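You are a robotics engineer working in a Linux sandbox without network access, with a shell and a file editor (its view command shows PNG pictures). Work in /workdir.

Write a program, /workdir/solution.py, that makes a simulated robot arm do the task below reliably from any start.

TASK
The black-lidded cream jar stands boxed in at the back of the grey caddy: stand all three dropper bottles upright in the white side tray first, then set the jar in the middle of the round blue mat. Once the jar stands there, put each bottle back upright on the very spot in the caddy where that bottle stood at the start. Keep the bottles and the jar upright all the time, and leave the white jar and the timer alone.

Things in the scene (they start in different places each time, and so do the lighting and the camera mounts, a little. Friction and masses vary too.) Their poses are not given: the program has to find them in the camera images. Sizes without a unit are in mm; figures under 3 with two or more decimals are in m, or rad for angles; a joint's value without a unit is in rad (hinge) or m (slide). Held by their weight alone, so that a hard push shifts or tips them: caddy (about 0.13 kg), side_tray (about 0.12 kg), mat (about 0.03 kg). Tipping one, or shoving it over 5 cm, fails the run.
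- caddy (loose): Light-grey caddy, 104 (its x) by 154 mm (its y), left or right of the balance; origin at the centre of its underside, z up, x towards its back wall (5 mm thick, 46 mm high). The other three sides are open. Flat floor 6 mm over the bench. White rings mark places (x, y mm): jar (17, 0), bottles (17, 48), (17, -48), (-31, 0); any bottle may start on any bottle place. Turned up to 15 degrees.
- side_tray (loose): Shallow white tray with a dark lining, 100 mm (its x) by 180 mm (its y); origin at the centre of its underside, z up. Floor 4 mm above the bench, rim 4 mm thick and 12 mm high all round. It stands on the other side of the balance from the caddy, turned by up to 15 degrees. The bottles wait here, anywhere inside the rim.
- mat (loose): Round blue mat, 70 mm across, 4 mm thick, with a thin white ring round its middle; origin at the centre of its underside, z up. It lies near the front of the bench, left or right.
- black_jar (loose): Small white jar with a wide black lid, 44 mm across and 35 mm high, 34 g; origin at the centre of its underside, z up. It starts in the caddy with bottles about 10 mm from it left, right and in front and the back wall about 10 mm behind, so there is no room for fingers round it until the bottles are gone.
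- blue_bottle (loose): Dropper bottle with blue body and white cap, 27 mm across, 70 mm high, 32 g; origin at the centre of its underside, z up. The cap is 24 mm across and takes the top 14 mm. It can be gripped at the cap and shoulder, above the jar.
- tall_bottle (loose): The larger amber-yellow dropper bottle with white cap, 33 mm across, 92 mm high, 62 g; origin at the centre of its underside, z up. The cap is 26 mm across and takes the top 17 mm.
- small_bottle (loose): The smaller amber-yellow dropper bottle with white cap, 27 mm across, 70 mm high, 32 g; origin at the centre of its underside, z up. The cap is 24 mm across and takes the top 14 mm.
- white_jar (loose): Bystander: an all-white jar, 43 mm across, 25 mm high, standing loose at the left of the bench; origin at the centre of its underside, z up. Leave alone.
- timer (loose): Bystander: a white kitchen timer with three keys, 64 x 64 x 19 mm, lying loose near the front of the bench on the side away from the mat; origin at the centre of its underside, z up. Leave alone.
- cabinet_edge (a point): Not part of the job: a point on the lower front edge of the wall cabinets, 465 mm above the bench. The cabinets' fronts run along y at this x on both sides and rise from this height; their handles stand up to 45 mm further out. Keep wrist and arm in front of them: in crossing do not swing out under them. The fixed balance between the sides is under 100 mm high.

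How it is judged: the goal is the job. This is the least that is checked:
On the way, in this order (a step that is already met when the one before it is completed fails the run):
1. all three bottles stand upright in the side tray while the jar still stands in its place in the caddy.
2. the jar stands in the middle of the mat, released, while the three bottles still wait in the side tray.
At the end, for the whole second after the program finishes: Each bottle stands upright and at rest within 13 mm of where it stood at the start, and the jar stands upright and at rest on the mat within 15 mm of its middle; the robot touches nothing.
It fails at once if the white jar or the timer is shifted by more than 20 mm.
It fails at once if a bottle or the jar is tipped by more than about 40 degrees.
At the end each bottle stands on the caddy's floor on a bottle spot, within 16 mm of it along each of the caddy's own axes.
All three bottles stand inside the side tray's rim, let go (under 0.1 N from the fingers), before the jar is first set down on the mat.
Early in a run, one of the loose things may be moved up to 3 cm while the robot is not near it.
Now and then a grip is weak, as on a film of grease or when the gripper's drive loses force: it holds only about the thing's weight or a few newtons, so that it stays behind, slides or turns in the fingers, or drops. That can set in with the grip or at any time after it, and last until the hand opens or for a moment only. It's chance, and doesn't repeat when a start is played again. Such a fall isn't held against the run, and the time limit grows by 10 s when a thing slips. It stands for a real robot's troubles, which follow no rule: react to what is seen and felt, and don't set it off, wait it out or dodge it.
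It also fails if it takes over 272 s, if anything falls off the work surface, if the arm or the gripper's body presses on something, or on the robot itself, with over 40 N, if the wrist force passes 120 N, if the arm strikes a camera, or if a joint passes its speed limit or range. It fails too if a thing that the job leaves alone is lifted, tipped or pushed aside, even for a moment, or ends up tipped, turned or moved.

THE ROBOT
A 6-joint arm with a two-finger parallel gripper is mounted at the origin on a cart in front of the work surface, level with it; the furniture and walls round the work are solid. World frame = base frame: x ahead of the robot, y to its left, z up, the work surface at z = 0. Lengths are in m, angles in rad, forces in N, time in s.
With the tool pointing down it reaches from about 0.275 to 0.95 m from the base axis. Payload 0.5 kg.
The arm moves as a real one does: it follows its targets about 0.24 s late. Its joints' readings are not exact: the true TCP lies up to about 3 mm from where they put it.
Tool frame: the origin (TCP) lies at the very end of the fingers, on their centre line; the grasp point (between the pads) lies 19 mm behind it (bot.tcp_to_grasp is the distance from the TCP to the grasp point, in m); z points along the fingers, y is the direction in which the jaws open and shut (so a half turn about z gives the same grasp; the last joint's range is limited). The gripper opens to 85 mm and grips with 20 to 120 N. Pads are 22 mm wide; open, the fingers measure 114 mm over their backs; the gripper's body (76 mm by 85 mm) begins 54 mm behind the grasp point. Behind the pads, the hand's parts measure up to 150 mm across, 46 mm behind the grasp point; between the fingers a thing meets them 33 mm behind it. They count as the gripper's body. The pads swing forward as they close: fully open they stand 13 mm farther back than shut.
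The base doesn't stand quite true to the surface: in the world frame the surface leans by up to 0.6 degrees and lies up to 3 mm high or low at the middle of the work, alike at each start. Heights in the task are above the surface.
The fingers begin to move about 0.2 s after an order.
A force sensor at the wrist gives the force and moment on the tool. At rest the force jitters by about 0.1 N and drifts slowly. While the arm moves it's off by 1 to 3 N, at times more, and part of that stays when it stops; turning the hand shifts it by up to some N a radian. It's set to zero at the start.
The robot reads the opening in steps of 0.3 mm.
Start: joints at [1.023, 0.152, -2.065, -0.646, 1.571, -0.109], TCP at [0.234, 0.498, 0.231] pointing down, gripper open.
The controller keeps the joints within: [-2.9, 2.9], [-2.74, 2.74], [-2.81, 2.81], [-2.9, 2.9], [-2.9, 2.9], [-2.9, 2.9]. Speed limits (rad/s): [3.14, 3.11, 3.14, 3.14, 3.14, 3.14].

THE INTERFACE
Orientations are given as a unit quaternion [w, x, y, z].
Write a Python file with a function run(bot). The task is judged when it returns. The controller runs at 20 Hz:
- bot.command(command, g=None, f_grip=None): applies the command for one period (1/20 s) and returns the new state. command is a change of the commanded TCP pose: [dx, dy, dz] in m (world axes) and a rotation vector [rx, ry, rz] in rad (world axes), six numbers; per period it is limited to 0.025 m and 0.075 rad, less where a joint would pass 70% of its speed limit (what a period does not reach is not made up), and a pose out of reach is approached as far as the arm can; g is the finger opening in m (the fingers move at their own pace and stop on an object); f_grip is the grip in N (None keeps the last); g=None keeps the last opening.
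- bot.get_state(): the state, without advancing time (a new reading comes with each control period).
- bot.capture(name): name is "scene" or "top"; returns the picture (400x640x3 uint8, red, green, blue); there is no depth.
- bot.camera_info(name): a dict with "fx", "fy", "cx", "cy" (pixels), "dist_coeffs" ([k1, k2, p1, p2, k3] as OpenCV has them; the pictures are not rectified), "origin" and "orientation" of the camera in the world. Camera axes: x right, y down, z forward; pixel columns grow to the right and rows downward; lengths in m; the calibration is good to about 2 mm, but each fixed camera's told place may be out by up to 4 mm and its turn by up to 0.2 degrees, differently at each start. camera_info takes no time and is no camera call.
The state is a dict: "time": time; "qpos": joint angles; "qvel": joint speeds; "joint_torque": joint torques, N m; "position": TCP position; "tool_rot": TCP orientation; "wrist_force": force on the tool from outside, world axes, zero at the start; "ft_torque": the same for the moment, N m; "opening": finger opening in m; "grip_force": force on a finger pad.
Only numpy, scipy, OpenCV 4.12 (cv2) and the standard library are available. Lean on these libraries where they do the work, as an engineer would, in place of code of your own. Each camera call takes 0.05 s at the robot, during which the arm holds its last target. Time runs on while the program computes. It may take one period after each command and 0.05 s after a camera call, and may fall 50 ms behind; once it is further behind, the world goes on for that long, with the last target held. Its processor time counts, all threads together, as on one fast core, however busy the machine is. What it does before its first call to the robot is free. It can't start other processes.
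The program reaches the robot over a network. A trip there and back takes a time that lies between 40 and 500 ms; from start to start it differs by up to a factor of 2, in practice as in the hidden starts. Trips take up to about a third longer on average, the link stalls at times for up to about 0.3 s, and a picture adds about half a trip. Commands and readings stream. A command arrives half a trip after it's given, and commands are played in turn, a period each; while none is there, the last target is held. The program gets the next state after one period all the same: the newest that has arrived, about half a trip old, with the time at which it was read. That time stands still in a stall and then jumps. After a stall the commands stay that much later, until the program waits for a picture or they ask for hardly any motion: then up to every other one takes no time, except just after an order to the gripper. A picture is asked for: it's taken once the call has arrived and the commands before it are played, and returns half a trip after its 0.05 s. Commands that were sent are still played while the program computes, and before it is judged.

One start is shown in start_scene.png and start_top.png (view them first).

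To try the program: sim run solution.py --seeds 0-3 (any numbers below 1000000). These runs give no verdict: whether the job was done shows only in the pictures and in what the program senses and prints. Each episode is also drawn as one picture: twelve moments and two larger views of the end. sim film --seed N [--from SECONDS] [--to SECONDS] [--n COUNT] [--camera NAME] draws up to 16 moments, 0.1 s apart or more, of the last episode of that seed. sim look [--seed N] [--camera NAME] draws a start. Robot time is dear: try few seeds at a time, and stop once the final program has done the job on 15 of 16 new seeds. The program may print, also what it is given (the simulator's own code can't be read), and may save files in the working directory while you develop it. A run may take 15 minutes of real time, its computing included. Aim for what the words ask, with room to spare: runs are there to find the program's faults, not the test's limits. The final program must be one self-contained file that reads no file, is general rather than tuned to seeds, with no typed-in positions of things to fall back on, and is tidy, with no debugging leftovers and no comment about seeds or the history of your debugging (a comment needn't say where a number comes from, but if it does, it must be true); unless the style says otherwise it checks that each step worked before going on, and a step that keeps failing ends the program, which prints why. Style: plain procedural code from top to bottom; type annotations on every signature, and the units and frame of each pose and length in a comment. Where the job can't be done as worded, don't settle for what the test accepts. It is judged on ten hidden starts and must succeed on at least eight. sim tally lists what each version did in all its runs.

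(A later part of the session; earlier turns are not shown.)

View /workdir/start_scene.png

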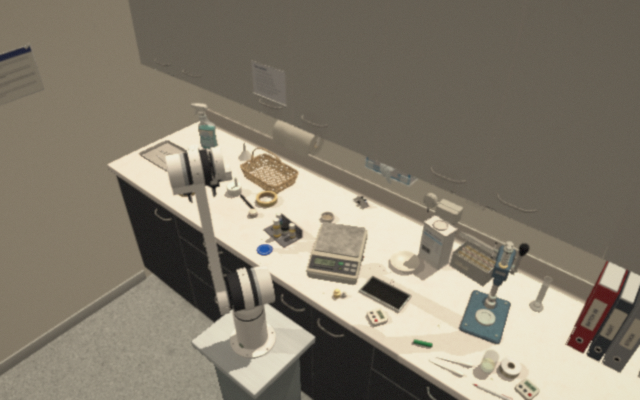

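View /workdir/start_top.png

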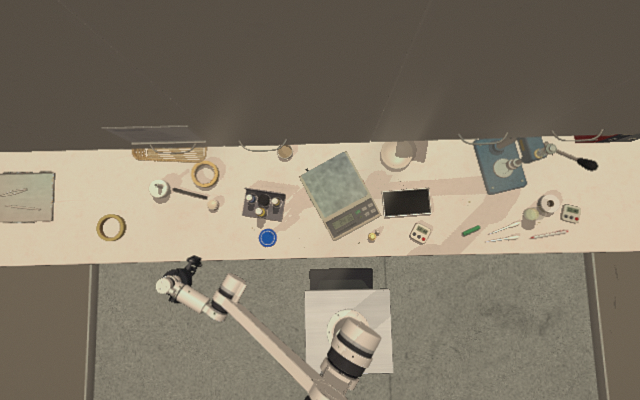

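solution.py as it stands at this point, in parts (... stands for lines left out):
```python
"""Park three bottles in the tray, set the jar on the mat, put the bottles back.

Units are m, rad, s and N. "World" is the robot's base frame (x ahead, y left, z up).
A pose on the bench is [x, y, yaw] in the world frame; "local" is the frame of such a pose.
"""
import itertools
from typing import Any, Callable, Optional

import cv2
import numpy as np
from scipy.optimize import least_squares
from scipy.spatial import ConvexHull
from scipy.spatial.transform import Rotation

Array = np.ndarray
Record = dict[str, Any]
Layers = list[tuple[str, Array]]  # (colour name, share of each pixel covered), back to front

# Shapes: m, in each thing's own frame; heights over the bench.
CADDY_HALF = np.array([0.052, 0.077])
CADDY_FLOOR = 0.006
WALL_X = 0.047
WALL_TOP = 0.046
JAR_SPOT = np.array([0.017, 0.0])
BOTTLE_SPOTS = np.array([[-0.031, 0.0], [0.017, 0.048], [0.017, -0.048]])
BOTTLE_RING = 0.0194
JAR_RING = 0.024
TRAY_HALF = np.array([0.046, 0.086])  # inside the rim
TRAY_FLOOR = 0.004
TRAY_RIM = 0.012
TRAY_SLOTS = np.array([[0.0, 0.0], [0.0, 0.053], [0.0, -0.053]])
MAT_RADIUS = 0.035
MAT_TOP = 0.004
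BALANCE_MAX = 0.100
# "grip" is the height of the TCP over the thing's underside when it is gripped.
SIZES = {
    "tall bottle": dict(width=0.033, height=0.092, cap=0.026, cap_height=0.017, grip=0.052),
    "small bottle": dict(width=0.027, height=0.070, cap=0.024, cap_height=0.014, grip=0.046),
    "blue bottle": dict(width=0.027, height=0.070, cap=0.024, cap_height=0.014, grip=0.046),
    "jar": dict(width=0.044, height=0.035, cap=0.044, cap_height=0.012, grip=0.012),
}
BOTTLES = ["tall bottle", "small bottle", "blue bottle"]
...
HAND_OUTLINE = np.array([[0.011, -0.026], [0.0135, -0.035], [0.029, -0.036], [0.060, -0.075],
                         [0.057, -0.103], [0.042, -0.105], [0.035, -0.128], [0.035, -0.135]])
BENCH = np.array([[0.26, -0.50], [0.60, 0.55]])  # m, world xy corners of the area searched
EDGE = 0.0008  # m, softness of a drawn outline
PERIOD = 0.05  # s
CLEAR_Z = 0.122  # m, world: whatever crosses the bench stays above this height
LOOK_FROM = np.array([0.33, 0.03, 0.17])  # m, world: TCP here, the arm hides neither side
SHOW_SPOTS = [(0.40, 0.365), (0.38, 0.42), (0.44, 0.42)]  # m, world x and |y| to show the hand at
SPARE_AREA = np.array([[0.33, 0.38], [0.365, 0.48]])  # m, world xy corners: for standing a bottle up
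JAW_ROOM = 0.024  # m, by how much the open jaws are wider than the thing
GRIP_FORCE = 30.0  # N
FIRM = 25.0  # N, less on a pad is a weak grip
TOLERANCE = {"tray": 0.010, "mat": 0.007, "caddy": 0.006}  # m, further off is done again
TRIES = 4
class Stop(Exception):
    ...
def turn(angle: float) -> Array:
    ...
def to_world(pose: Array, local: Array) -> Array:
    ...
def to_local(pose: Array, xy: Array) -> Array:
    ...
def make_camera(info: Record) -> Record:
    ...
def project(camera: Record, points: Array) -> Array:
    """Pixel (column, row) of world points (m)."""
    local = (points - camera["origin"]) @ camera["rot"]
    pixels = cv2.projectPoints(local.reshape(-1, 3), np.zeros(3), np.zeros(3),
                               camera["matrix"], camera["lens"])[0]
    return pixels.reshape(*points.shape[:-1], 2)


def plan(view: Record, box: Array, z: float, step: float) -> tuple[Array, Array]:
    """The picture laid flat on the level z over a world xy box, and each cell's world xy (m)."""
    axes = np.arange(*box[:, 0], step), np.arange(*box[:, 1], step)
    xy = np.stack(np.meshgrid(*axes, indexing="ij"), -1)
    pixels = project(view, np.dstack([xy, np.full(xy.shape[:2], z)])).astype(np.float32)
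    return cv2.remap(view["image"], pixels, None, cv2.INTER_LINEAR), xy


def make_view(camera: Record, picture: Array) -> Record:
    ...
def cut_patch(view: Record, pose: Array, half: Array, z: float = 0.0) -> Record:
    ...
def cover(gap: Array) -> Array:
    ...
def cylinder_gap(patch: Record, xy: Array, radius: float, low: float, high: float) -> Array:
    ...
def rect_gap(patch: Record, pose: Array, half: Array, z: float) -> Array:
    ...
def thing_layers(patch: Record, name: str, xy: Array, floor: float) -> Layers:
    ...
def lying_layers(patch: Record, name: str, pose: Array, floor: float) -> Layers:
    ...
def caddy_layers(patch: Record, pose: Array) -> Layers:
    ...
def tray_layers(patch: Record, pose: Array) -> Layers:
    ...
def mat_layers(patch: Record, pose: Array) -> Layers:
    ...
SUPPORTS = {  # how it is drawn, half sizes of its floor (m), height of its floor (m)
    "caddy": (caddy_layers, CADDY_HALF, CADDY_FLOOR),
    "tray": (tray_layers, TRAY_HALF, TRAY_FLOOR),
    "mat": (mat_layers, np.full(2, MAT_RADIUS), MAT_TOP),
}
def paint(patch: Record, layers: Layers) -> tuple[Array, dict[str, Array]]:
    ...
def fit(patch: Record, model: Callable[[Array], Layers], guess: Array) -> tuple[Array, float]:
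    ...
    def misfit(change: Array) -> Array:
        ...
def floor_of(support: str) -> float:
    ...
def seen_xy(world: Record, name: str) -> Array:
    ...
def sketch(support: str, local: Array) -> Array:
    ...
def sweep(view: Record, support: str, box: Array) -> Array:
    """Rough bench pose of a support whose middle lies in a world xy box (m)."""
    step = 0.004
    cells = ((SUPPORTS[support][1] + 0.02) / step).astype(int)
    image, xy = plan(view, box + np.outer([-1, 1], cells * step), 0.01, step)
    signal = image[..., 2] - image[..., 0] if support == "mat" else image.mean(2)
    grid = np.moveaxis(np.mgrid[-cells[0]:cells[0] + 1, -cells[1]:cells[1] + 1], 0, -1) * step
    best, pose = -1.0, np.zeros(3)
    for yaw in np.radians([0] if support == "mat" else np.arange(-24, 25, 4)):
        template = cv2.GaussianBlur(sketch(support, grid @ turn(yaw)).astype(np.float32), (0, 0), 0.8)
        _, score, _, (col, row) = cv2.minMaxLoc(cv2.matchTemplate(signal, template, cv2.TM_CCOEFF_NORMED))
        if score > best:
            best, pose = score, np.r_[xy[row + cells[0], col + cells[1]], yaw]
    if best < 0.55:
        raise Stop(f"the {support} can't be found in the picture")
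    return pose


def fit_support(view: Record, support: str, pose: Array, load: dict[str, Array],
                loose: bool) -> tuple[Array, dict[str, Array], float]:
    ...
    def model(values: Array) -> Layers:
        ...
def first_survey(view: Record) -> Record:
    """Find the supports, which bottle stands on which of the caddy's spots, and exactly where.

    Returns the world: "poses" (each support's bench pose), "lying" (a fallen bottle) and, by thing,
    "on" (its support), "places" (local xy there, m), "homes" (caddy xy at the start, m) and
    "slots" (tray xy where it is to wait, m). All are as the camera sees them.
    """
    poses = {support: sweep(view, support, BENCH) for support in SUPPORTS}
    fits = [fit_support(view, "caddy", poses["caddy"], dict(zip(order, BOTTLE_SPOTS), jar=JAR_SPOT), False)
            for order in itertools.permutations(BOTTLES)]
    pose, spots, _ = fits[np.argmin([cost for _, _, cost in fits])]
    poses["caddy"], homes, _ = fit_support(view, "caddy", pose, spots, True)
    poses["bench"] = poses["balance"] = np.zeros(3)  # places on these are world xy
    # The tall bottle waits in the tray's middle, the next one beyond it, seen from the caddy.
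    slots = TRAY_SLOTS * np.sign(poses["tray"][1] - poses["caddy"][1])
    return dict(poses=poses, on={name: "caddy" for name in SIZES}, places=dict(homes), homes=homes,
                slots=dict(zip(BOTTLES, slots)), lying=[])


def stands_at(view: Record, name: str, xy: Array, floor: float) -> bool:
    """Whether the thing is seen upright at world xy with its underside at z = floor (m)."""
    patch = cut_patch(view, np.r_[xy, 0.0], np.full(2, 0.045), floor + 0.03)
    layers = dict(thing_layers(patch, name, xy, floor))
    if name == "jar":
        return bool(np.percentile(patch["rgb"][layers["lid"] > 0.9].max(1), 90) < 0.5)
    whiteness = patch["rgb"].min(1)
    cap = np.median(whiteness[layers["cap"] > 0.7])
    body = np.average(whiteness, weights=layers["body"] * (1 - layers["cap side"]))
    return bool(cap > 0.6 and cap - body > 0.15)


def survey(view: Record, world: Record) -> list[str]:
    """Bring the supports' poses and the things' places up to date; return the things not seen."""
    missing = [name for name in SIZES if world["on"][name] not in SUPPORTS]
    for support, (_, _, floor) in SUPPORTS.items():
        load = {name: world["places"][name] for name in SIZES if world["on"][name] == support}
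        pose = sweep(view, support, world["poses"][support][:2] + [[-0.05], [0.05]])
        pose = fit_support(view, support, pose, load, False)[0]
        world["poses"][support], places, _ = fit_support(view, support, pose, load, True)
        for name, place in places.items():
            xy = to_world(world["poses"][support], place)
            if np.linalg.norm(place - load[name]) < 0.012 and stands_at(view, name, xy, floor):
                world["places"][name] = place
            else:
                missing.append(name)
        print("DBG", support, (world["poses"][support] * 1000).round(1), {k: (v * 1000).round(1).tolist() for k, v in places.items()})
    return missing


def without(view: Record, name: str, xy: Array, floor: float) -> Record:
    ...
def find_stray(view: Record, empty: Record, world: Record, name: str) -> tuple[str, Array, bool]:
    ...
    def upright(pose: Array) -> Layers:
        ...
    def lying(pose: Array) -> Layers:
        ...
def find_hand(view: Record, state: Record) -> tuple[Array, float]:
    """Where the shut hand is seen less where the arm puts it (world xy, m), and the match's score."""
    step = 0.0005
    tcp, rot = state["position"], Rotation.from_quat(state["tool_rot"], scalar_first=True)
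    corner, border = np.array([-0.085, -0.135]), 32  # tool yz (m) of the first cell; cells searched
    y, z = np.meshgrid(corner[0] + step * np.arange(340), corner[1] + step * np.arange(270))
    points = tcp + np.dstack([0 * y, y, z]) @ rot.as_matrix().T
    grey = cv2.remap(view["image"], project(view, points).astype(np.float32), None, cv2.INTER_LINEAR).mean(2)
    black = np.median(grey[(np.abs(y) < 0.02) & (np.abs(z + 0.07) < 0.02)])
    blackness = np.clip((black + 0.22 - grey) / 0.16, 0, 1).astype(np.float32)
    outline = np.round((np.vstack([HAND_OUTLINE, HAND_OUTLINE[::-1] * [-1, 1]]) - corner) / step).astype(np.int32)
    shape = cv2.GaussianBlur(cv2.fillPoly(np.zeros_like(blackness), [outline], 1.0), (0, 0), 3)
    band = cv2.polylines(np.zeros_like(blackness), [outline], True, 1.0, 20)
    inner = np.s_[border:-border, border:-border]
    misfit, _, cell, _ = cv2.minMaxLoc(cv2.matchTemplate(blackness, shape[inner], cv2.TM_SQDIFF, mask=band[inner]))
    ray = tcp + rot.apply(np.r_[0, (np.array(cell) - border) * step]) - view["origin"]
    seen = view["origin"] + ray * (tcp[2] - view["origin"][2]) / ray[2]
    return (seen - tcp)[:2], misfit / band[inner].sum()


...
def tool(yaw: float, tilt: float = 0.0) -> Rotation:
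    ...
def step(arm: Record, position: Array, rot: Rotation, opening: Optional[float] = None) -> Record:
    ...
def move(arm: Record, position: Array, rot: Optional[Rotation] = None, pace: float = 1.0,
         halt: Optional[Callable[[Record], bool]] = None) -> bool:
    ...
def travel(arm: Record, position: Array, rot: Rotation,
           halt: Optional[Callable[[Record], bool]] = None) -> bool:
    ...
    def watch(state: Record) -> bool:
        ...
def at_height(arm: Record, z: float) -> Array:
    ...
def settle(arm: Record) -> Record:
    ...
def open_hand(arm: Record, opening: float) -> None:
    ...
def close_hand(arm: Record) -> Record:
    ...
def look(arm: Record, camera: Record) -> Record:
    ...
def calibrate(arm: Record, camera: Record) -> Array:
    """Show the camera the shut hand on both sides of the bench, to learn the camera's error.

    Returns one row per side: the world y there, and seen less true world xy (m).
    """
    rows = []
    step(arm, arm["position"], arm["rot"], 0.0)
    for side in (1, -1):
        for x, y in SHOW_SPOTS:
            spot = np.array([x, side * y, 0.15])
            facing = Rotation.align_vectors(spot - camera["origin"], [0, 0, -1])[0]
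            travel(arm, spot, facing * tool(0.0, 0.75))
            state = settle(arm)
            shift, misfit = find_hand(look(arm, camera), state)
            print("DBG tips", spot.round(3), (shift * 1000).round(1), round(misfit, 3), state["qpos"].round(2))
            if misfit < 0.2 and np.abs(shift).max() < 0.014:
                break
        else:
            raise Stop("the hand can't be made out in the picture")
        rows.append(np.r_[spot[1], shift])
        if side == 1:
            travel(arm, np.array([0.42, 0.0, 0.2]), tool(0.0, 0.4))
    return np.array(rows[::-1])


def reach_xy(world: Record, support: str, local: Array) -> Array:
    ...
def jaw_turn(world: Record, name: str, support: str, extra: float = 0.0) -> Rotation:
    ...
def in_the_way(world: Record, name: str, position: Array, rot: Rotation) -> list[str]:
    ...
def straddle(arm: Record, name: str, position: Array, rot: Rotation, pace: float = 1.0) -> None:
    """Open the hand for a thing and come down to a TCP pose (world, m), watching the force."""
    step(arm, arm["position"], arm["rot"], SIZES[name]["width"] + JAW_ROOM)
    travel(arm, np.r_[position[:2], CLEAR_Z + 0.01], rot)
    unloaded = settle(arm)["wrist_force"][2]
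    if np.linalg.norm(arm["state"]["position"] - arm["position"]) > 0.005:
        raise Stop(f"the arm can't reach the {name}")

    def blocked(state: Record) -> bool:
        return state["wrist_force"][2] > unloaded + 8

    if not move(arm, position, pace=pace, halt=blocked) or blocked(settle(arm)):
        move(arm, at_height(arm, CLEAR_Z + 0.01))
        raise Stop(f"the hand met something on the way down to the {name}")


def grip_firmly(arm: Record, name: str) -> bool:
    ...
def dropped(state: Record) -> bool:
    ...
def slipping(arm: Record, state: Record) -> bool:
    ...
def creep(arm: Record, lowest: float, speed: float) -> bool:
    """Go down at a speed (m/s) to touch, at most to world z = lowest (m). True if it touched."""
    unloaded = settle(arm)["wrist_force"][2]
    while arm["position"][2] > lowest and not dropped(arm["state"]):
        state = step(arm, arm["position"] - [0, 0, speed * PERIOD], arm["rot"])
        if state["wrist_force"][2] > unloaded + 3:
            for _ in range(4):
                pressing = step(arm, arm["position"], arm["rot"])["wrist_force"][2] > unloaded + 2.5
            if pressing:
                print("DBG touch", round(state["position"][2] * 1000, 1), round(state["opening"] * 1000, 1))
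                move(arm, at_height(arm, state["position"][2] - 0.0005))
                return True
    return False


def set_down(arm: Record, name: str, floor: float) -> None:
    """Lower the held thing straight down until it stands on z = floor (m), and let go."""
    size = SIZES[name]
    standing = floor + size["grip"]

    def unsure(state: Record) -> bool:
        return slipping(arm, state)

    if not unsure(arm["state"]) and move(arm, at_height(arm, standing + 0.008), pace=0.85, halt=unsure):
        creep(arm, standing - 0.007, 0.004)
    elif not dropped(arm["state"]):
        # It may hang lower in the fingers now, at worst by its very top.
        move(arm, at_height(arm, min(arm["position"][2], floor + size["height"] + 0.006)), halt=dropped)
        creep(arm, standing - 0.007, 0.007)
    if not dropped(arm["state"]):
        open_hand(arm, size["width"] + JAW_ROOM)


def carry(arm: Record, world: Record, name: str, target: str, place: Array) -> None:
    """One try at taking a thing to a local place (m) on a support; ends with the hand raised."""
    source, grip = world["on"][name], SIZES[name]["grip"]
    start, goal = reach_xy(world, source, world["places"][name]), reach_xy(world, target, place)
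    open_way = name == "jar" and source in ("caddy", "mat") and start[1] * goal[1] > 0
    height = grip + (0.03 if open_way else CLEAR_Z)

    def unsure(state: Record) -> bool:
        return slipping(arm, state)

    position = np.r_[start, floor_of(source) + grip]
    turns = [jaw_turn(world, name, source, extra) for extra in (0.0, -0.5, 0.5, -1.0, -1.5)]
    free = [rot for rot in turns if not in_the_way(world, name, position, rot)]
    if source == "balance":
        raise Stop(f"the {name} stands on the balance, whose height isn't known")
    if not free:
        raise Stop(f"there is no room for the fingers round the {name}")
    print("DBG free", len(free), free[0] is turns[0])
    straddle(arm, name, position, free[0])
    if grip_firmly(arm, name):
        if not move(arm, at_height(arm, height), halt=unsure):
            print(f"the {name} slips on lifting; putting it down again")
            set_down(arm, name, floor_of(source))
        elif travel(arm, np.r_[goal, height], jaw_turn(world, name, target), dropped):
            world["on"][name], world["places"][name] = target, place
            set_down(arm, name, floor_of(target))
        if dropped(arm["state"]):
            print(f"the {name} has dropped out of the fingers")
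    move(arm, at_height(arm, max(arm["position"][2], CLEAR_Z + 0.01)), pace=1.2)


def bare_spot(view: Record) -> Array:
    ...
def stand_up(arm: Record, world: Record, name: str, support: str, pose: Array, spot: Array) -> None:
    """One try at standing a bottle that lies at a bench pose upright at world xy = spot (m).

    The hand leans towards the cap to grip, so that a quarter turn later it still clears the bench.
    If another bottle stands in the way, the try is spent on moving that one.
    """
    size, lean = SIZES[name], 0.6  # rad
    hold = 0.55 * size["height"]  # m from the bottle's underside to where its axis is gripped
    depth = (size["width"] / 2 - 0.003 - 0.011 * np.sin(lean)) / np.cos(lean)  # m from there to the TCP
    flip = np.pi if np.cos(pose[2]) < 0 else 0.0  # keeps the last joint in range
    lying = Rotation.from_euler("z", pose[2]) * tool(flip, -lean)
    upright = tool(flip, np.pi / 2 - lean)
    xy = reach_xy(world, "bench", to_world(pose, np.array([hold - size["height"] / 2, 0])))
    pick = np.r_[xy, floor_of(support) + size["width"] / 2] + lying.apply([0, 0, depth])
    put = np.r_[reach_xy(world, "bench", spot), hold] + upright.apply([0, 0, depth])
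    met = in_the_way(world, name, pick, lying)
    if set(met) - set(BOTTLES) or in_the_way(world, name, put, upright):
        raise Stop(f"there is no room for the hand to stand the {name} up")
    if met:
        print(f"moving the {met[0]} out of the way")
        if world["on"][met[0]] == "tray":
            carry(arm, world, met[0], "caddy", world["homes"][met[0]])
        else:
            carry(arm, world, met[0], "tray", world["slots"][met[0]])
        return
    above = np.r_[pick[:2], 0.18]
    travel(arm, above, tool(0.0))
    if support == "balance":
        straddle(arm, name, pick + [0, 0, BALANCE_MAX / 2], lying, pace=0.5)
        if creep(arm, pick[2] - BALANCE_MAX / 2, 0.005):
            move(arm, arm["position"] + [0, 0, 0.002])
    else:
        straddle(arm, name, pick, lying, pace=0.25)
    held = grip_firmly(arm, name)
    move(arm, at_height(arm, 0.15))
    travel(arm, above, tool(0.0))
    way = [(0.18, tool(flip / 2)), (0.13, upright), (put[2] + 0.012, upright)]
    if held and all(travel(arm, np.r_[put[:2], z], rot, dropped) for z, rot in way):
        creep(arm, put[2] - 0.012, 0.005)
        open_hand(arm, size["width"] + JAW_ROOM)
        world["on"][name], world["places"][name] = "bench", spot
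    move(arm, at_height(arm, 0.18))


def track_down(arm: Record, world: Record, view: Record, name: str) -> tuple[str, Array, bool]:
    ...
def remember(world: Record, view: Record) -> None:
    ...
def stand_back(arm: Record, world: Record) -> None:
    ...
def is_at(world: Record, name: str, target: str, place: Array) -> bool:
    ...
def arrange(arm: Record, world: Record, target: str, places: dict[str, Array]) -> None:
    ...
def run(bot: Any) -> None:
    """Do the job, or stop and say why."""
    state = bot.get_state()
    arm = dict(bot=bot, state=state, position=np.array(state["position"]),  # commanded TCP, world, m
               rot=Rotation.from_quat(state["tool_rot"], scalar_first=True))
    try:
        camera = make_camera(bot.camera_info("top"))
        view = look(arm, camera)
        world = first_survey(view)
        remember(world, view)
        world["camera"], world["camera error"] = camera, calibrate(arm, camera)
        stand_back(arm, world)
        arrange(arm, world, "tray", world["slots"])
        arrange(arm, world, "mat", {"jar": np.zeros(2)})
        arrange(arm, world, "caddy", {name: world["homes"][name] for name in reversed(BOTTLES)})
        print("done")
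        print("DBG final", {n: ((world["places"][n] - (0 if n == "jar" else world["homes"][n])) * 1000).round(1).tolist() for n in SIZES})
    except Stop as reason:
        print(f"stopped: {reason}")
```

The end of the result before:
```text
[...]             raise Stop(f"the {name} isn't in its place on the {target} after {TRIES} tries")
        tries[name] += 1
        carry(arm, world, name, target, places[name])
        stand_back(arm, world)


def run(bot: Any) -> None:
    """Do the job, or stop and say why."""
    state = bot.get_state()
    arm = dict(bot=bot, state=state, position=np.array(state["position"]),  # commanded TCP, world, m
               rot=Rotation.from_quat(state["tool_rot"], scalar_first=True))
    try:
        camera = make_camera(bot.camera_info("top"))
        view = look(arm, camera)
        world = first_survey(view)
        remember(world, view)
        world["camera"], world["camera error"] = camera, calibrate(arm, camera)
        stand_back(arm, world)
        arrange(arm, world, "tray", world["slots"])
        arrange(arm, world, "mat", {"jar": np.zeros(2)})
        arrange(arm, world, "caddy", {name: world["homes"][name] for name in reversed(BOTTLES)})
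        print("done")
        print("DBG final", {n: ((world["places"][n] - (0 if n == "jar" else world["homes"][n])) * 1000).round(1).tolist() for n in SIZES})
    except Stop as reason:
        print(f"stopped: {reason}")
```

```bash
cd /workdir; python3 - <<'E'
import re
s=open('solution.py').read()
s=''.join(l for l in s.splitlines(True) if 'print("DBG' not in l)
s=s.replace("TRAY_SLOTS = np.array([[0.0, 0.0], [0.0, 0.053], [0.0, -0.053]])","TRAY_SLOTS = np.array([[0.0, 0.053], [0.0, 0.0], [0.0, -0.053]])")
s=s.replace("# The tall bottle waits in the tray's middle, the next one beyond it, seen from the caddy.","# The tray is filled from its far end, so that no bottle is carried over one that waits there.")
s=s.replace("return bool(cap > 0.6 and cap - body > 0.15)","return bool(cap > 0.35 and body < 0.75 * cap)")
s=s.replace('''    unloaded = settle(arm)["wrist_force"][2]
    while''','''    unloaded = min(settle(arm)["wrist_force"][2], 4.0)  # N; more than that is contact, not offset
    while''')
s=s.replace("standing - 0.007, 0.004","standing - 0.004, 0.004").replace("standing - 0.007, 0.007","standing - 0.004, 0.006")
a=s.index("def is_at"); b=s.index("def run(")
s=s[:a]+'''def miss(world: Record, name: str, target: str, place: Array) -> float:
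    """How far (m) the thing was last seen from a local place (m) on a support; inf if not on it."""
    return float(np.linalg.norm(world["places"][name] - place)) if world["on"][name] == target else np.inf


def arrange(arm: Record, world: Record, goals: dict[str, tuple[str, Array]]) -> None:
    """Carry things, in order, until each is seen at its goal: a support and a local place (m) on it."""
    tries = dict.fromkeys(goals, 0)
    while True:
        misses = {name: miss(world, name, *goal) for name, goal in goals.items()}
        left = [name for name, (target, _) in goals.items() if misses[name] > TOLERANCE[target]]
        if not left:
            print("; ".join(f"{name} on the {goals[name][0]}, {1000 * misses[name]:.1f} mm off" for name in goals))
            return
        name = left[0]
        if tries[name] == TRIES:
            raise Stop(f"the {name} isn't in its place on the {goals[name][0]} after {TRIES} tries")
        if tries[name]:
            print(f"the {name} isn't in its place; trying again")
        tries[name] += 1
        carry(arm, world, name, *goals[name])
        stand_back(arm, world)


'''+s[b:]
a=s.index('        arrange(arm, world, "tray"'); b=s.index('        print("done")')
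s=s[:a]+'''        parked = {name: ("tray", world["slots"][name]) for name in BOTTLES}
        jar_set = {"jar": ("mat", np.zeros(2))}
        returned = {name: ("caddy", world["homes"][name]) for name in reversed(BOTTLES)}
        arrange(arm, world, parked)
        arrange(arm, world, parked | jar_set)
        arrange(arm, world, jar_set | returned)
'''+s[b:]
s=s.replace('''    elif not dropped(arm["state"]):
        # It may''','''    elif not dropped(arm["state"]):
        print(f"the grip on the {name} has given; setting it down slowly")
        # It may''')
s=s.replace('''    standing = floor + size["grip"]
''','''    standing = floor + size["grip"]  # m, world z of the TCP at which it should touch down
''')
s=s.replace('''    source, grip = world["on"][name], SIZES[name]["grip"]
    start, goal = reach_xy(world, source, world["places"][name]), reach_xy(world, target, place)
    open_way = name == "jar" and source in ("caddy", "mat") and start[1] * goal[1] > 0
    height = grip + (0.03 if open_way else CLEAR_Z)
''','''    source, grip = world["on"][name], SIZES[name]["grip"]
    if source == "balance":
        raise Stop(f"the {name} stands on the balance, whose height isn't known")
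    start, goal = reach_xy(world, source, world["places"][name]), reach_xy(world, target, place)  # world, m
    # Nothing stands between the emptied caddy and a mat on the same side of the balance.
    open_way = name == "jar" and source in ("caddy", "mat") and start[1] * goal[1] > 0
    height = grip + (0.03 if open_way else CLEAR_Z)  # m, world z of the TCP on the way
''').replace('''    if source == "balance":
        raise Stop(f"the {name} stands on the balance, whose height isn't known")
    if not free''','''    if not free''')
s=s.replace("position = np.r_[start, floor_of(source) + grip]\n","position = np.r_[start, floor_of(source) + grip]  # TCP, world, m\n")
s=s.replace('''    xy = reach_xy(world, "bench", to_world(pose, np.array([hold''','''    # TCP positions (world, m) for gripping it and for letting it go.
    xy = reach_xy(world, "bench", to_world(pose, np.array([hold''')
s=s.replace("above = np.r_[pick[:2], 0.18]\n","above = np.r_[pick[:2], 0.18]  # TCP, world, m\n")
s=s.replace("(put[2] + 0.012, upright)]\n","(put[2] + 0.012, upright)]  # world z (m), turn\n")
s=s.replace('''    if support == "balance":
        straddle''','''    if support == "balance":  # feel for its top
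        straddle''')
s=s.replace("spot = np.array([x, side * y, 0.15])\n            facing","spot = np.array([x, side * y, 0.15])  # TCP, world, m\n            # Leaning with the camera's ray makes the hand's outline symmetric.\n            facing")
s=s.replace("travel(arm, np.array([0.42, 0.0, 0.2]), tool(0.0, 0.4))","travel(arm, np.array([0.42, 0.0, 0.2]), tool(0.0, 0.4))  # world, m: over the balance")
s=s.replace('''(world xy, m), and the match's score."""''','''(world xy, m), and the misfit."""''')
s=s.replace("    step = 0.0005\n","    cell = 0.0005  # m\n").replace("corner[0] + step * np.arange(340), corner[1] + step * np.arange(270)","corner[0] + cell * np.arange(340), corner[1] + cell * np.arange(270)").replace("- corner) / step)","- corner) / cell)").replace("misfit, _, cell, _ =","misfit, _, best, _ =").replace("(np.array(cell) - border) * step]","(np.array(best) - border) * cell]")
s=s.replace("    step = 0.004\n","    cell = 0.004  # m\n").replace("+ 0.02) / step)","+ 0.02) / cell)").replace("cells * step), 0.01, step)","cells * cell), 0.01, cell)").replace("0, -1) * step","0, -1) * cell")
s=s.replace("z: float, step: float)","z: float, cell: float)").replace("np.arange(*box[:, 0], step), np.arange(*box[:, 1], step)","np.arange(*box[:, 0], cell), np.arange(*box[:, 1], cell)")
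s=s.replace("from scipy.spatial import ConvexHull\n","")
s=s.replace('''local" is the frame of such a pose.
''','''local" is the frame of such a pose.

Things are found by fitting drawn models of them to the top camera's picture. The camera's error
is measured first, on the robot's own hand. After every move the hand draws back and everything is
looked at again; a thing that has slipped is taken anew, and a fallen bottle is stood up.
''')
open('solution.py','w').write(s)
E
python3 -m pyflakes solution.py; awk 'length>115' solution.py; sed -n '1,/^def dropped/p' solution.py
```

```text
"""Park three bottles in the tray, set the jar on the mat, put the bottles back.

Units are m, rad, s and N. "World" is the robot's base frame (x ahead, y left, z up).
A pose on the bench is [x, y, yaw] in the world frame; "local" is the frame of such a pose.

Things are found by fitting drawn models of them to the top camera's picture. The camera's error
is measured first, on the robot's own hand. After every move the hand draws back and everything is
looked at again; a thing that has slipped is taken anew, and a fallen bottle is stood up.
"""
import itertools
from typing import Any, Callable, Optional

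import cv2
import numpy as np
from scipy.optimize import least_squares
from scipy.spatial.transform import Rotation

Array = np.ndarray
Record = dict[str, Any]
Layers = list[tuple[str, Array]]  # (colour name, share of each pixel covered), back to front

# Shapes: m, in each thing's own frame; heights over the bench.
CADDY_HALF = np.array([0.052, 0.077])
CADDY_FLOOR = 0.006
WALL_X = 0.047
WALL_TOP = 0.046
JAR_SPOT = np.array([0.017, 0.0])
BOTTLE_SPOTS = np.array([[-0.031, 0.0], [0.017, 0.048], [0.017, -0.048]])
BOTTLE_RING = 0.0194
JAR_RING = 0.024
TRAY_HALF = np.array([0.046, 0.086])  # inside the rim
TRAY_FLOOR = 0.004
TRAY_RIM = 0.012
TRAY_SLOTS = np.array([[0.0, 0.053], [0.0, 0.0], [0.0, -0.053]])
MAT_RADIUS = 0.035
MAT_TOP = 0.004
BALANCE_MAX = 0.100
# "grip" is the height of the TCP over the thing's underside when it is gripped.
SIZES = {
    "tall bottle": dict(width=0.033, height=0.092, cap=0.026, cap_height=0.017, grip=0.052),
    "small bottle": dict(width=0.027, height=0.070, cap=0.024, cap_height=0.014, grip=0.046),
    "blue bottle": dict(width=0.027, height=0.070, cap=0.024, cap_height=0.014, grip=0.046),
    "jar": dict(width=0.044, height=0.035, cap=0.044, cap_height=0.012, grip=0.012),
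}
BOTTLES = ["tall bottle", "small bottle", "blue bottle"]
# Half of the shut hand's black outline as it is shown to the camera: tool (y, z), m.
HAND_OUTLINE = np.array([[0.011, -0.026], [0.0135, -0.035], [0.029, -0.036], [0.060, -0.075],
                         [0.057, -0.103], [0.042, -0.105], [0.035, -0.128], [0.035, -0.135]])

BENCH = np.array([[0.26, -0.50], [0.60, 0.55]])  # m, world xy corners of the area searched
EDGE = 0.0008  # m, softness of a drawn outline
PERIOD = 0.05  # s
CLEAR_Z = 0.122  # m, world: whatever crosses the bench stays above this height
LOOK_FROM = np.array([0.33, 0.03, 0.17])  # m, world: TCP here, the arm hides neither side
SHOW_SPOTS = [(0.40, 0.365), (0.38, 0.42), (0.44, 0.42)]  # m, world x and |y| to show the hand at
SPARE_AREA = np.array([[0.33, 0.38], [0.365, 0.48]])  # m, world xy corners: for standing a bottle up
JAW_ROOM = 0.024  # m, by how much the open jaws are wider than the thing
GRIP_FORCE = 30.0  # N
FIRM = 25.0  # N, less on a pad is a weak grip
TOLERANCE = {"tray": 0.010, "mat": 0.007, "caddy": 0.006}  # m, further off is done again
TRIES = 4


class Stop(Exception):
    """The job can't go on; the message says why."""


# ---------------------------------------------------------------- geometry and pictures

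def turn(angle: float) -> Array:
    """2-D rotation matrix for an angle in rad."""
    return np.array([[np.cos(angle), -np.sin(angle)], [np.sin(angle), np.cos(angle)]])


def to_world(pose: Array, local: Array) -> Array:
    """World xy (m) of points given in the frame of a bench pose."""
    return pose[:2] + local @ turn(pose[2]).T


def to_local(pose: Array, xy: Array) -> Array:
    """World points xy (m) in the frame of a bench pose."""
    return (xy - pose[:2]) @ turn(pose[2])


def make_camera(info: Record) -> Record:
    """Camera in the world frame; "slope" is each pixel's ray as world dxy/dz."""
    rot = Rotation.from_quat(info["orientation"], scalar_first=True).as_matrix()
    matrix = np.array([[info["fx"], 0, info["cx"]], [0, info["fy"], info["cy"]], [0, 0, 1]])
    pixels = np.mgrid[:400, :640][::-1].reshape(2, -1).T.astype(float)
    ideal = cv2.undistortPoints(pixels[:, None], matrix, np.asarray(info["dist_coeffs"]))[:, 0]
    rays = np.c_[ideal, np.ones(len(ideal))] @ rot.T
    return dict(origin=np.array(info["origin"], float), rot=rot, matrix=matrix,
                lens=np.asarray(info["dist_coeffs"]),
                slope=(rays[:, :2] / rays[:, 2:]).reshape(400, 640, 2))


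def project(camera: Record, points: Array) -> Array:
    """Pixel (column, row) of world points (m)."""
    local = (points - camera["origin"]) @ camera["rot"]
    pixels = cv2.projectPoints(local.reshape(-1, 3), np.zeros(3), np.zeros(3),
                               camera["matrix"], camera["lens"])[0]
    return pixels.reshape(*points.shape[:-1], 2)


def plan(view: Record, box: Array, z: float, cell: float) -> tuple[Array, Array]:
    """The picture laid flat on the level z over a world xy box, and each cell's world xy (m)."""
    axes = np.arange(*box[:, 0], cell), np.arange(*box[:, 1], cell)
    xy = np.stack(np.meshgrid(*axes, indexing="ij"), -1)
    pixels = project(view, np.dstack([xy, np.full(xy.shape[:2], z)])).astype(np.float32)
    return cv2.remap(view["image"], pixels, None, cv2.INTER_LINEAR), xy


def make_view(camera: Record, picture: Array) -> Record:
    """The camera with a picture, scaled so that the bare bench is (1, 1, 1)."""
    view = dict(camera, image=picture.astype(np.float32))
    colours = plan(view, BENCH, 0.0, 0.008)[0].reshape(-1, 3)
    brightness = colours.sum(1)
    view["image"] /= np.median(colours[brightness >= np.median(brightness)], axis=0)
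    return view


def cut_patch(view: Record, pose: Array, half: Array, z: float = 0.0) -> Record:
    """Pixels that see a rectangle (half sizes, m) round a bench pose on the level z.

    A pixel's ray passes through world xy = foot + slope * z.
    """
    col, row = project(view, np.r_[pose[:2], z]).astype(int)
    window = np.s_[max(row - 40, 0):row + 40, max(col - 40, 0):col + 40]
    slope = view["slope"][window].reshape(-1, 2)
    foot = view["origin"][:2] - slope * view["origin"][2]
    keep = (np.abs(to_local(pose, foot + slope * z)) < half).all(1)
    return dict(foot=foot[keep], slope=slope[keep], rgb=view["image"][window].reshape(-1, 3)[keep])


# ---------------------------------------------------------------- drawing models and fitting them

def cover(gap: Array) -> Array:
    """Share of a pixel covered by a shape that its ray misses by gap (m)."""
    return 0.5 - 0.5 * np.tanh(gap / (2 * EDGE))


def cylinder_gap(patch: Record, xy: Array, radius: float, low: float, high: float) -> Array:
    """By how much (m) each ray misses an upright cylinder at world xy, from z low to high."""
    offset, slope = patch["foot"] - xy, patch["slope"]
    nearest = -np.einsum("ij,ij->i", offset, slope) / (np.einsum("ij,ij->i", slope, slope) + 1e-9)
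    return np.hypot(*(offset + slope * np.clip(nearest, low, high)[:, None]).T) - radius


def rect_gap(patch: Record, pose: Array, half: Array, z: float) -> Array:
    """By how much (m) each ray misses a level rectangle at a bench pose and height z."""
    gap = np.abs(to_local(pose, patch["foot"] + patch["slope"] * z)) - half
    return np.maximum(gap[:, 0], gap[:, 1])


def thing_layers(patch: Record, name: str, xy: Array, floor: float) -> Layers:
    """A bottle or the jar standing at world xy with its underside at z = floor (m)."""
    size = SIZES[name]
    top = floor + size["height"]
    neck = top - size["cap_height"]
    if name == "jar":
        return [("lid", cover(cylinder_gap(patch, xy, size["cap"] / 2, neck, top)))]
    body, cap = size["width"] / 2, size["cap"] / 2 - 0.0006
    return [("body", cover(cylinder_gap(patch, xy, body, floor, neck))),
            ("blue" if name == "blue bottle" else "amber",
             cover(cylinder_gap(patch, xy, body, neck - 0.028, neck))),
            ("cap side", cover(cylinder_gap(patch, xy, cap, neck, top))),
            ("cap", cover(cylinder_gap(patch, xy, cap, top, top)))]


def lying_layers(patch: Record, name: str, pose: Array, floor: float) -> Layers:
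    """A bottle lying on z = floor (m); the bench pose is its middle, with x towards the cap."""
    size = SIZES[name]
    length, neck = size["height"], size["height"] - size["cap_height"]
    along, across = to_local(pose, patch["foot"] + patch["slope"] * (floor + size["width"] / 2)).T
    along, across = along + length / 2, np.abs(across)
    radius = np.interp(along, [0.8 * neck, neck], [size["width"] / 2, 0.4 * size["cap"]])
    body = cover(np.max([across - radius, -along, along - neck], axis=0))
    label = body * cover(np.abs(along - 0.45 * neck) - 0.24 * neck)
    cap = cover(np.max([across - size["cap"] / 2, neck - along, along - length], axis=0))
    return [("body", body), ("label", label), ("cap", cap)]


def caddy_layers(patch: Record, pose: Array) -> Layers:
    """The empty caddy at a bench pose."""
    layers = [("floor", cover(rect_gap(patch, pose, CADDY_HALF, CADDY_FLOOR)))]
    for spot, radius in [(JAR_SPOT, JAR_RING)] + [(s, BOTTLE_RING) for s in BOTTLE_SPOTS]:
        gap = cylinder_gap(patch, to_world(pose, spot), radius, CADDY_FLOOR, CADDY_FLOOR)
        layers.append(("ring", cover(np.abs(gap) - 0.001)))
    wall = np.r_[to_world(pose, np.array([(WALL_X + CADDY_HALF[0]) / 2, 0])), pose[2]]
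    half = np.array([(CADDY_HALF[0] - WALL_X) / 2, CADDY_HALF[1]])
    gaps = [rect_gap(patch, wall, half, z) for z in np.linspace(CADDY_FLOOR, WALL_TOP, 4)]
    return layers + [("wall", cover(np.min(gaps, axis=0))), ("wall top", cover(gaps[-1]))]


def tray_layers(patch: Record, pose: Array) -> Layers:
    """What the rim leaves in sight of the tray's lining, at a bench pose."""
    gaps = [rect_gap(patch, pose, TRAY_HALF, z) for z in (TRAY_FLOOR, TRAY_RIM)]
    return [("lining", cover(np.max(gaps, axis=0)))]


def mat_layers(patch: Record, pose: Array) -> Layers:
    """The mat at a bench pose."""
    return [("mat", cover(cylinder_gap(patch, pose[:2], MAT_RADIUS, 0.0, MAT_TOP)))]


SUPPORTS = {  # how it is drawn, half sizes of its floor (m), height of its floor (m)
    "caddy": (caddy_layers, CADDY_HALF, CADDY_FLOOR),
    "tray": (tray_layers, TRAY_HALF, TRAY_FLOOR),
    "mat": (mat_layers, np.full(2, MAT_RADIUS), MAT_TOP),
}


def paint(patch: Record, layers: Layers) -> tuple[Array, dict[str, Array]]:
    """Give the layers the colours that match the patch best; return the misfit and the colours.

    Behind the layers lies the patch's "back" if it has one, or else plain bench.
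    """
    free = np.ones(len(patch["rgb"]))
    shares = {}
    for colour, alpha in reversed(layers):
        shares[colour] = shares.get(colour, 0) + free * alpha
        free = free * (1 - alpha)
    wanted = patch["rgb"]
    if "back" in patch:
        wanted = wanted - free[:, None] * patch["back"]
    else:
        shares["bench"] = free
    basis = np.array(list(shares.values()))
    colours = np.linalg.solve(basis @ basis.T + 1e-3 * np.eye(len(basis)), basis @ wanted)
    return basis.T @ colours - wanted, dict(zip(shares, colours))


def fit(patch: Record, model: Callable[[Array], Layers], guess: Array) -> tuple[Array, float]:
    """Adjust a model (a bench pose, then any lengths in m) to the patch; return it and its cost."""
    unit = np.full(len(guess), 0.001)
    unit[2] = 0.02

    def misfit(change: Array) -> Array:
        return paint(patch, model(guess + unit * change))[0].ravel()

    result = least_squares(misfit, np.zeros(len(guess)), loss="soft_l1", f_scale=0.1,
                           x_scale=3.0, max_nfev=15, ftol=3e-4)
    return guess + unit * result.x, result.cost


# ---------------------------------------------------------------- finding things

def floor_of(support: str) -> float:
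    """Height (m) over the bench at which things stand on a support; for the balance a guess."""
    return SUPPORTS[support][2] if support in SUPPORTS else {"bench": 0.0, "balance": BALANCE_MAX / 2}[support]


def seen_xy(world: Record, name: str) -> Array:
    """World xy (m) at which the camera has, or should have, a thing."""
    return to_world(world["poses"][world["on"][name]], world["places"][name])


def sketch(support: str, local: Array) -> Array:
    """Rough brightness of a support at local points (m); for the mat, its blueness."""
    if support == "mat":
        return 1.0 * (np.linalg.norm(local, axis=-1) < MAT_RADIUS)
    if support == "tray":
        return 1.0 - (np.abs(local) < TRAY_HALF).all(-1)
    shade = 1.0 - 0.4 * (np.abs(local) < CADDY_HALF).all(-1)
    shade[(np.abs(local - [WALL_X + 0.003, 0]) < [0.004, CADDY_HALF[1]]).all(-1)] = 0.3
    shade[np.linalg.norm(local - JAR_SPOT, axis=-1) < SIZES["jar"]["cap"] / 2] = 0.2
    return shade


def sweep(view: Record, support: str, box: Array) -> Array:
    """Rough bench pose of a support whose middle lies in a world xy box (m)."""
    cell = 0.004  # m
    cells = ((SUPPORTS[support][1] + 0.02) / cell).astype(int)
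    image, xy = plan(view, box + np.outer([-1, 1], cells * cell), 0.01, cell)
    signal = image[..., 2] - image[..., 0] if support == "mat" else image.mean(2)
    grid = np.moveaxis(np.mgrid[-cells[0]:cells[0] + 1, -cells[1]:cells[1] + 1], 0, -1) * cell
    best, pose = -1.0, np.zeros(3)
    for yaw in np.radians([0] if support == "mat" else np.arange(-24, 25, 4)):
        template = cv2.GaussianBlur(sketch(support, grid @ turn(yaw)).astype(np.float32), (0, 0), 0.8)
        _, score, _, (col, row) = cv2.minMaxLoc(cv2.matchTemplate(signal, template, cv2.TM_CCOEFF_NORMED))
        if score > best:
            best, pose = score, np.r_[xy[row + cells[0], col + cells[1]], yaw]
    if best < 0.55:
        raise Stop(f"the {support} can't be found in the picture")
    return pose


def fit_support(view: Record, support: str, pose: Array, load: dict[str, Array],
                loose: bool) -> tuple[Array, dict[str, Array], float]:
    """Fit a support near a bench pose, with the things on it (name: local xy, m).

    The things' places are fitted too if loose. Returns the pose, the places and the cost.
    """
    draw, half, floor = SUPPORTS[support]
    patch = cut_patch(view, pose, half + 0.022)
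    places = np.array(list(load.values())).ravel()

    def model(values: Array) -> Layers:
        layers = draw(patch, values[:3])
        spots = dict(zip(load, (values[3:] if loose else places).reshape(-1, 2)))
        for name in sorted(load, key=list(SIZES).index, reverse=True):
            layers += thing_layers(patch, name, to_world(values, spots[name]), floor)
        return layers

    values, cost = fit(patch, model, np.r_[pose, places] if loose else pose)
    return values[:3], dict(zip(load, (values[3:] if loose else places).reshape(-1, 2))), cost


def first_survey(view: Record) -> Record:
    """Find the supports, which bottle stands on which of the caddy's spots, and exactly where.

    Returns the world: "poses" (each support's bench pose), "lying" (a fallen bottle) and, by thing,
    "on" (its support), "places" (local xy there, m), "homes" (caddy xy at the start, m) and
< truncated lines 314-319 >
...in([cost for _, _, cost in fits])]
    poses["caddy"], homes, _ = fit_support(view, "caddy", pose, spots, True)
    poses["bench"] = poses["balance"] = np.zeros(3)  # places on these are world xy
    # The tray is filled from its far end, so that no bottle is carried over one that waits there.
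    slots = TRAY_SLOTS * np.sign(poses["tray"][1] - poses["caddy"][1])
    return dict(poses=poses, on={name: "caddy" for name in SIZES}, places=dict(homes), homes=homes,
                slots=dict(zip(BOTTLES, slots)), lying=[])


def stands_at(view: Record, name: str, xy: Array, floor: float) -> bool:
    """Whether the thing is seen upright at world xy with its underside at z = floor (m)."""
    patch = cut_patch(view, np.r_[xy, 0.0], np.full(2, 0.045), floor + 0.03)
    layers = dict(thing_layers(patch, name, xy, floor))
    if name == "jar":
        return bool(np.percentile(patch["rgb"][layers["lid"] > 0.9].max(1), 90) < 0.5)
    whiteness = patch["rgb"].min(1)
    cap = np.median(whiteness[layers["cap"] > 0.7])
    body = np.average(whiteness, weights=layers["body"] * (1 - layers["cap side"]))
    return bool(cap > 0.35 and body < 0.75 * cap)


def survey(view: Record, world: Record) -> list[str]:
    """Bring the supports' poses and the things' places up to date; return the things not seen."""
    missing = [name for name in SIZES if world["on"][name] not in SUPPORTS]
    for support, (_, _, floor) in SUPPORTS.items():
        load = {name: world["places"][name] for name in SIZES if world["on"][name] == support}
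        pose = sweep(view, support, world["poses"][support][:2] + [[-0.05], [0.05]])
        pose = fit_support(view, support, pose, load, False)[0]
        world["poses"][support], places, _ = fit_support(view, support, pose, load, True)
        for name, place in places.items():
            xy = to_world(world["poses"][support], place)
            if np.linalg.norm(place - load[name]) < 0.012 and stands_at(view, name, xy, floor):
                world["places"][name] = place
            else:
                missing.append(name)
    return missing


def without(view: Record, name: str, xy: Array, floor: float) -> Record:
    """The view with the thing at world xy, standing on z = floor (m), painted out."""
    slope = view["slope"].reshape(-1, 2)
    rays = dict(foot=view["origin"][:2] - slope * view["origin"][2], slope=slope)
    gap = cylinder_gap(rays, xy, SIZES[name]["width"] / 2, floor, floor + SIZES[name]["height"])
    hole = (gap < 0.004).reshape(view["image"].shape[:2]).astype(np.uint8)
    picture = np.clip(view["image"] * 200, 0, 255).astype(np.uint8)
    return dict(view, image=cv2.inpaint(picture, hole, 3, cv2.INPAINT_TELEA).astype(np.float32) / 200)


def find_stray(view: Record, empty: Record, world: Record, name: str) -> tuple[str, Array, bool]:
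    """Find a thing by comparison with a view without it.

    Returns its support, its bench pose (x towards the cap if it lies) and whether it is upright.
    """
    weights = {"jar": [-0.33, -0.33, -0.33], "blue bottle": [-1, 0, 1]}.get(name, [1, 0, -1])
    now, xy = plan(view, BENCH + [[0, -0.1], [0.05, 0.1]], 0.015, 0.004)
    then, _ = plan(empty, BENCH + [[0, -0.1], [0.05, 0.1]], 0.015, 0.004)
    gain = np.minimum((now - then) @ weights, 0.6)
    for other in SIZES.keys() - {name}:
        gain[np.linalg.norm(xy - seen_xy(world, other), axis=-1) < 0.024] = 0
    gain = cv2.GaussianBlur(gain, (0, 0), 4)
    if gain.max() < 0.03:
        raise Stop(f"the {name} is nowhere to be seen")
    near = np.linalg.norm(xy - xy.reshape(-1, 2)[gain.argmax()], axis=-1) < 0.06
    middle = np.average(xy[near], axis=0, weights=np.maximum(gain[near] - 0.4 * gain.max(), 0))
    support = "bench"
    for candidate, (_, half, _) in SUPPORTS.items():
        if (np.abs(to_local(world["poses"][candidate], middle)) < half).all():
            support = candidate
    between = (middle[1] - world["poses"]["caddy"][1]) * (middle[1] - world["poses"]["tray"][1]) < 0
    if support == "bench" and between and np.median(then[np.linalg.norm(xy - middle, axis=-1) < 0.04]) < 0.85:
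        support = "balance"
    floor = floor_of(support)
    patch = cut_patch(view, np.r_[middle, 0], np.full(2, 0.075))
    patch["back"] = cut_patch(empty, np.r_[middle, 0], np.full(2, 0.075))["rgb"]

    def upright(pose: Array) -> Layers:
        return thing_layers(patch, name, pose[:2], floor)

    def lying(pose: Array) -> Layers:
        return lying_layers(patch, name, pose, floor)

    standing, least = fit(patch, upright, np.r_[middle, 0])
    found = (support, standing, True) if stands_at(view, name, standing[:2], floor) else None
    least = least if found else np.inf
    for heading in np.radians(np.arange(0, 360, 30)) if name in BOTTLES else []:
        guess = np.r_[middle + turn(heading)[:, 0] * SIZES[name]["cap_height"] / 2, heading]
        pose, cost = fit(patch, lying, guess)
        if cost < least and paint(patch, lying(pose))[1]["cap"].min() > 0.55:
            found, least = (support, pose, False), cost
    if found is None:
        raise Stop(f"the {name} is neither upright nor lying so that it can be stood up")
    return found


def find_hand(view: Record, state: Record) -> tuple[Array, float]:
    """Where the shut hand is seen less where the arm puts it (world xy, m), and the misfit."""
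    cell = 0.0005  # m
    tcp, rot = state["position"], Rotation.from_quat(state["tool_rot"], scalar_first=True)
    corner, border = np.array([-0.085, -0.135]), 32  # tool yz (m) of the first cell; cells searched
    y, z = np.meshgrid(corner[0] + cell * np.arange(340), corner[1] + cell * np.arange(270))
    points = tcp + np.dstack([0 * y, y, z]) @ rot.as_matrix().T
    grey = cv2.remap(view["image"], project(view, points).astype(np.float32), None, cv2.INTER_LINEAR).mean(2)
    black = np.median(grey[(np.abs(y) < 0.02) & (np.abs(z + 0.07) < 0.02)])
    blackness = np.clip((black + 0.22 - grey) / 0.16, 0, 1).astype(np.float32)
    outline = np.round((np.vstack([HAND_OUTLINE, HAND_OUTLINE[::-1] * [-1, 1]]) - corner) / cell).astype(np.int32)
    shape = cv2.GaussianBlur(cv2.fillPoly(np.zeros_like(blackness), [outline], 1.0), (0, 0), 3)
    band = cv2.polylines(np.zeros_like(blackness), [outline], True, 1.0, 20)
    inner = np.s_[border:-border, border:-border]
    misfit, _, best, _ = cv2.minMaxLoc(cv2.matchTemplate(blackness, shape[inner], cv2.TM_SQDIFF, mask=band[inner]))
    ray = tcp + rot.apply(np.r_[0, (np.array(best) - border) * cell]) - view["origin"]
    seen = view["origin"] + ray * (tcp[2] - view["origin"][2]) / ray[2]
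    return (seen - tcp)[:2], misfit / band[inner].sum()


# ---------------------------------------------------------------- moving the arm

def tool(yaw: float, tilt: float = 0.0) -> Rotation:
    """Tool pointing down, its x at this world yaw, then tilted towards world +x (rad)."""
    return Rotation.from_euler("xzy", [np.pi, yaw, -tilt])


def step(arm: Record, position: Array, rot: Rotation, opening: Optional[float] = None) -> Record:
    """Command a TCP pose (world, m) for one period; return the newest state."""
    change = np.r_[position - arm["position"], (rot * arm["rot"].inv()).as_rotvec()]
    arm["state"] = arm["bot"].command(change, opening, None if opening is None else GRIP_FORCE)
    arm["position"], arm["rot"] = position, rot
    return arm["state"]


def move(arm: Record, position: Array, rot: Optional[Rotation] = None, pace: float = 1.0,
         halt: Optional[Callable[[Record], bool]] = None) -> bool:
    """Move the TCP smoothly and straight to a world pose (m). False if halt(state) cut it short."""
    start, start_rot = arm["position"], arm["rot"]
    swing = np.zeros(3) if rot is None else (rot * start_rot.inv()).as_rotvec()
    distance = np.linalg.norm(position - start)
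    duration = max(np.sqrt(distance / 0.12), distance / 0.22, np.linalg.norm(swing) / 0.7, 0.2) / pace
    for u in np.linspace(0, 1, int(duration / PERIOD) + 2)[1:]:
        share = 0.5 - 0.5 * np.cos(np.pi * u)
        state = step(arm, start + share * (position - start), Rotation.from_rotvec(share * swing) * start_rot)
        if halt is not None and halt(state):
            return False
    return True


def travel(arm: Record, position: Array, rot: Rotation,
           halt: Optional[Callable[[Record], bool]] = None) -> bool:
    """A move through free air to a TCP pose (world, m); a collision ends the job."""
    def watch(state: Record) -> bool:
        if np.linalg.norm(state["wrist_force"]) > 25:
            move(arm, state["position"] + [0, 0, 0.005], pace=2.0)
            raise Stop("the hand has run into something")
        return halt is not None and halt(state)

    return move(arm, position, rot, halt=watch)


def at_height(arm: Record, z: float) -> Array:
    """The commanded TCP position with its world z (m) replaced."""
    return np.r_[arm["position"][:2], z]


def settle(arm: Record) -> Record:
    """Hold the target until the arm has come to rest there."""
    calm = 0
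    for _ in range(50):
        state = step(arm, arm["position"], arm["rot"])
        there = np.linalg.norm(state["position"] - arm["position"]) < 0.004
        calm = calm + 1 if there and np.abs(state["qvel"]).max() < 0.015 else 0
        if calm >= 2:
            break
    return state


def open_hand(arm: Record, opening: float) -> None:
    """Bring the fingers to an opening (m) and wait until they are there."""
    step(arm, arm["position"], arm["rot"], opening)
    for _ in range(60):
        if abs(step(arm, arm["position"], arm["rot"])["opening"] - opening) < 0.004:
            return
    raise Stop("the fingers don't reach the opening they are told")


def close_hand(arm: Record) -> Record:
    """Shut the fingers and wait until they have stopped."""
    openings = [step(arm, arm["position"], arm["rot"], 0.0)["opening"]]
    times = [arm["state"]["time"]]
    for _ in range(60):
        state = step(arm, arm["position"], arm["rot"])
        if state["time"] > times[-1]:
            openings.append(state["opening"])
            times.append(state["time"])
        if len(openings) > 5 and np.ptp(openings[-5:]) < 0.0005 and openings[-1] < openings[0] - 0.003:
            break
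    return state


def look(arm: Record, camera: Record) -> Record:
    """A view from the top camera."""
    return make_view(camera, arm["bot"].capture("top"))


# ---------------------------------------------------------------- the job

def calibrate(arm: Record, camera: Record) -> Array:
    """Show the camera the shut hand on both sides of the bench, to learn the camera's error.

    Returns one row per side: the world y there, and seen less true world xy (m).
    """
    rows = []
    step(arm, arm["position"], arm["rot"], 0.0)
    for side in (1, -1):
        for x, y in SHOW_SPOTS:
            spot = np.array([x, side * y, 0.15])  # TCP, world, m
            # Leaning with the camera's ray makes the hand's outline symmetric.
            facing = Rotation.align_vectors(spot - camera["origin"], [0, 0, -1])[0]
            travel(arm, spot, facing * tool(0.0, 0.75))
            state = settle(arm)
            shift, misfit = find_hand(look(arm, camera), state)
            if misfit < 0.2 and np.abs(shift).max() < 0.014:
                break
        else:
            raise Stop("the hand can't be made out in the picture")
        rows.append(np.r_[spot[1], shift])
        if side == 1:
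            travel(arm, np.array([0.42, 0.0, 0.2]), tool(0.0, 0.4))  # world, m: over the balance
    return np.array(rows[::-1])


def reach_xy(world: Record, support: str, local: Array) -> Array:
    """World xy (m) to command for a local place on a support, the camera's error taken out."""
    seen = to_world(world["poses"][support], local)
    table = world["camera error"]
    return seen - [np.interp(seen[1], table[:, 0], table[:, axis]) for axis in (1, 2)]


def jaw_turn(world: Record, name: str, support: str, extra: float = 0.0) -> Rotation:
    """Jaws along the support's x, clear of the neighbours; for the jar along y, clear of the wall.

    extra (rad) turns them further about world z.
    """
    yaw = extra + (0.0 if support == "mat" else world["poses"][support][2])
    return tool(yaw if name == "jar" and support in ("caddy", "mat") else yaw + np.pi / 2)


def in_the_way(world: Record, name: str, position: Array, rot: Rotation) -> list[str]:
    """What the hand, opened for a thing, would meet at a TCP pose (world, m)."""
    circle = np.array([turn(angle)[:, 0] for angle in np.radians(np.arange(0, 360, 20))])
    wall = np.linspace([WALL_X, -CADDY_HALF[1]], [WALL_X, CADDY_HALF[1]], 20)
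    columns = {"wall": ([reach_xy(world, "caddy", point) for point in wall], WALL_TOP)}
    for other, size in SIZES.items():
        if other != name and other not in world["lying"]:
            support = world["on"][other]
            outline = reach_xy(world, support, world["places"][other]) + circle * size["width"] / 2
            columns[other] = (outline, floor_of(support) + size["height"])
    # Fingers, knuckles and body as boxes: up to these tool |x|, |y| and z (m).
    parts = [(0.014, (SIZES[name]["width"] + JAW_ROOM) / 2 + 0.015, 0.002),
             (0.021, 0.075, -0.040), (0.043, 0.045, -0.070)]
    met = []
    for other, (outline, top) in columns.items():
        points = np.array([np.r_[xy, z] for xy in outline for z in np.linspace(0, top, 10)])
        x, y, z = rot.inv().apply(points - position).T
        if any(((np.abs(x) < a) & (np.abs(y) < b) & (z < c)).any() for a, b, c in parts):
            met.append(other)
    return met


def straddle(arm: Record, name: str, position: Array, rot: Rotation, pace: float = 1.0) -> None:
    """Open the hand for a thing and come down to a TCP pose (world, m), watching the force."""
    step(arm, arm["position"], arm["rot"], SIZES[name]["width"] + JAW_ROOM)
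    travel(arm, np.r_[position[:2], CLEAR_Z + 0.01], rot)
    unloaded = settle(arm)["wrist_force"][2]
    if np.linalg.norm(arm["state"]["position"] - arm["position"]) > 0.005:
        raise Stop(f"the arm can't reach the {name}")

    def blocked(state: Record) -> bool:
        return state["wrist_force"][2] > unloaded + 8

    if not move(arm, position, pace=pace, halt=blocked) or blocked(settle(arm)):
        move(arm, at_height(arm, CLEAR_Z + 0.01))
        raise Stop(f"the hand met something on the way down to the {name}")


def grip_firmly(arm: Record, name: str) -> bool:
    """Shut the fingers on a thing; unless its width and the pads' force are right, open them again."""
    size, state = SIZES[name], close_hand(arm)
    arm["held"] = state["opening"]
    if size["cap"] - 0.003 < state["opening"] < size["width"] + 0.002 and state["grip_force"] >= FIRM:
        return True
    print(f"poor grip on the {name}: {1000 * state['opening']:.1f} mm, {state['grip_force']:.0f} N")
    open_hand(arm, size["width"] + JAW_ROOM)
    return False


def dropped(state: Record) -> bool:
```

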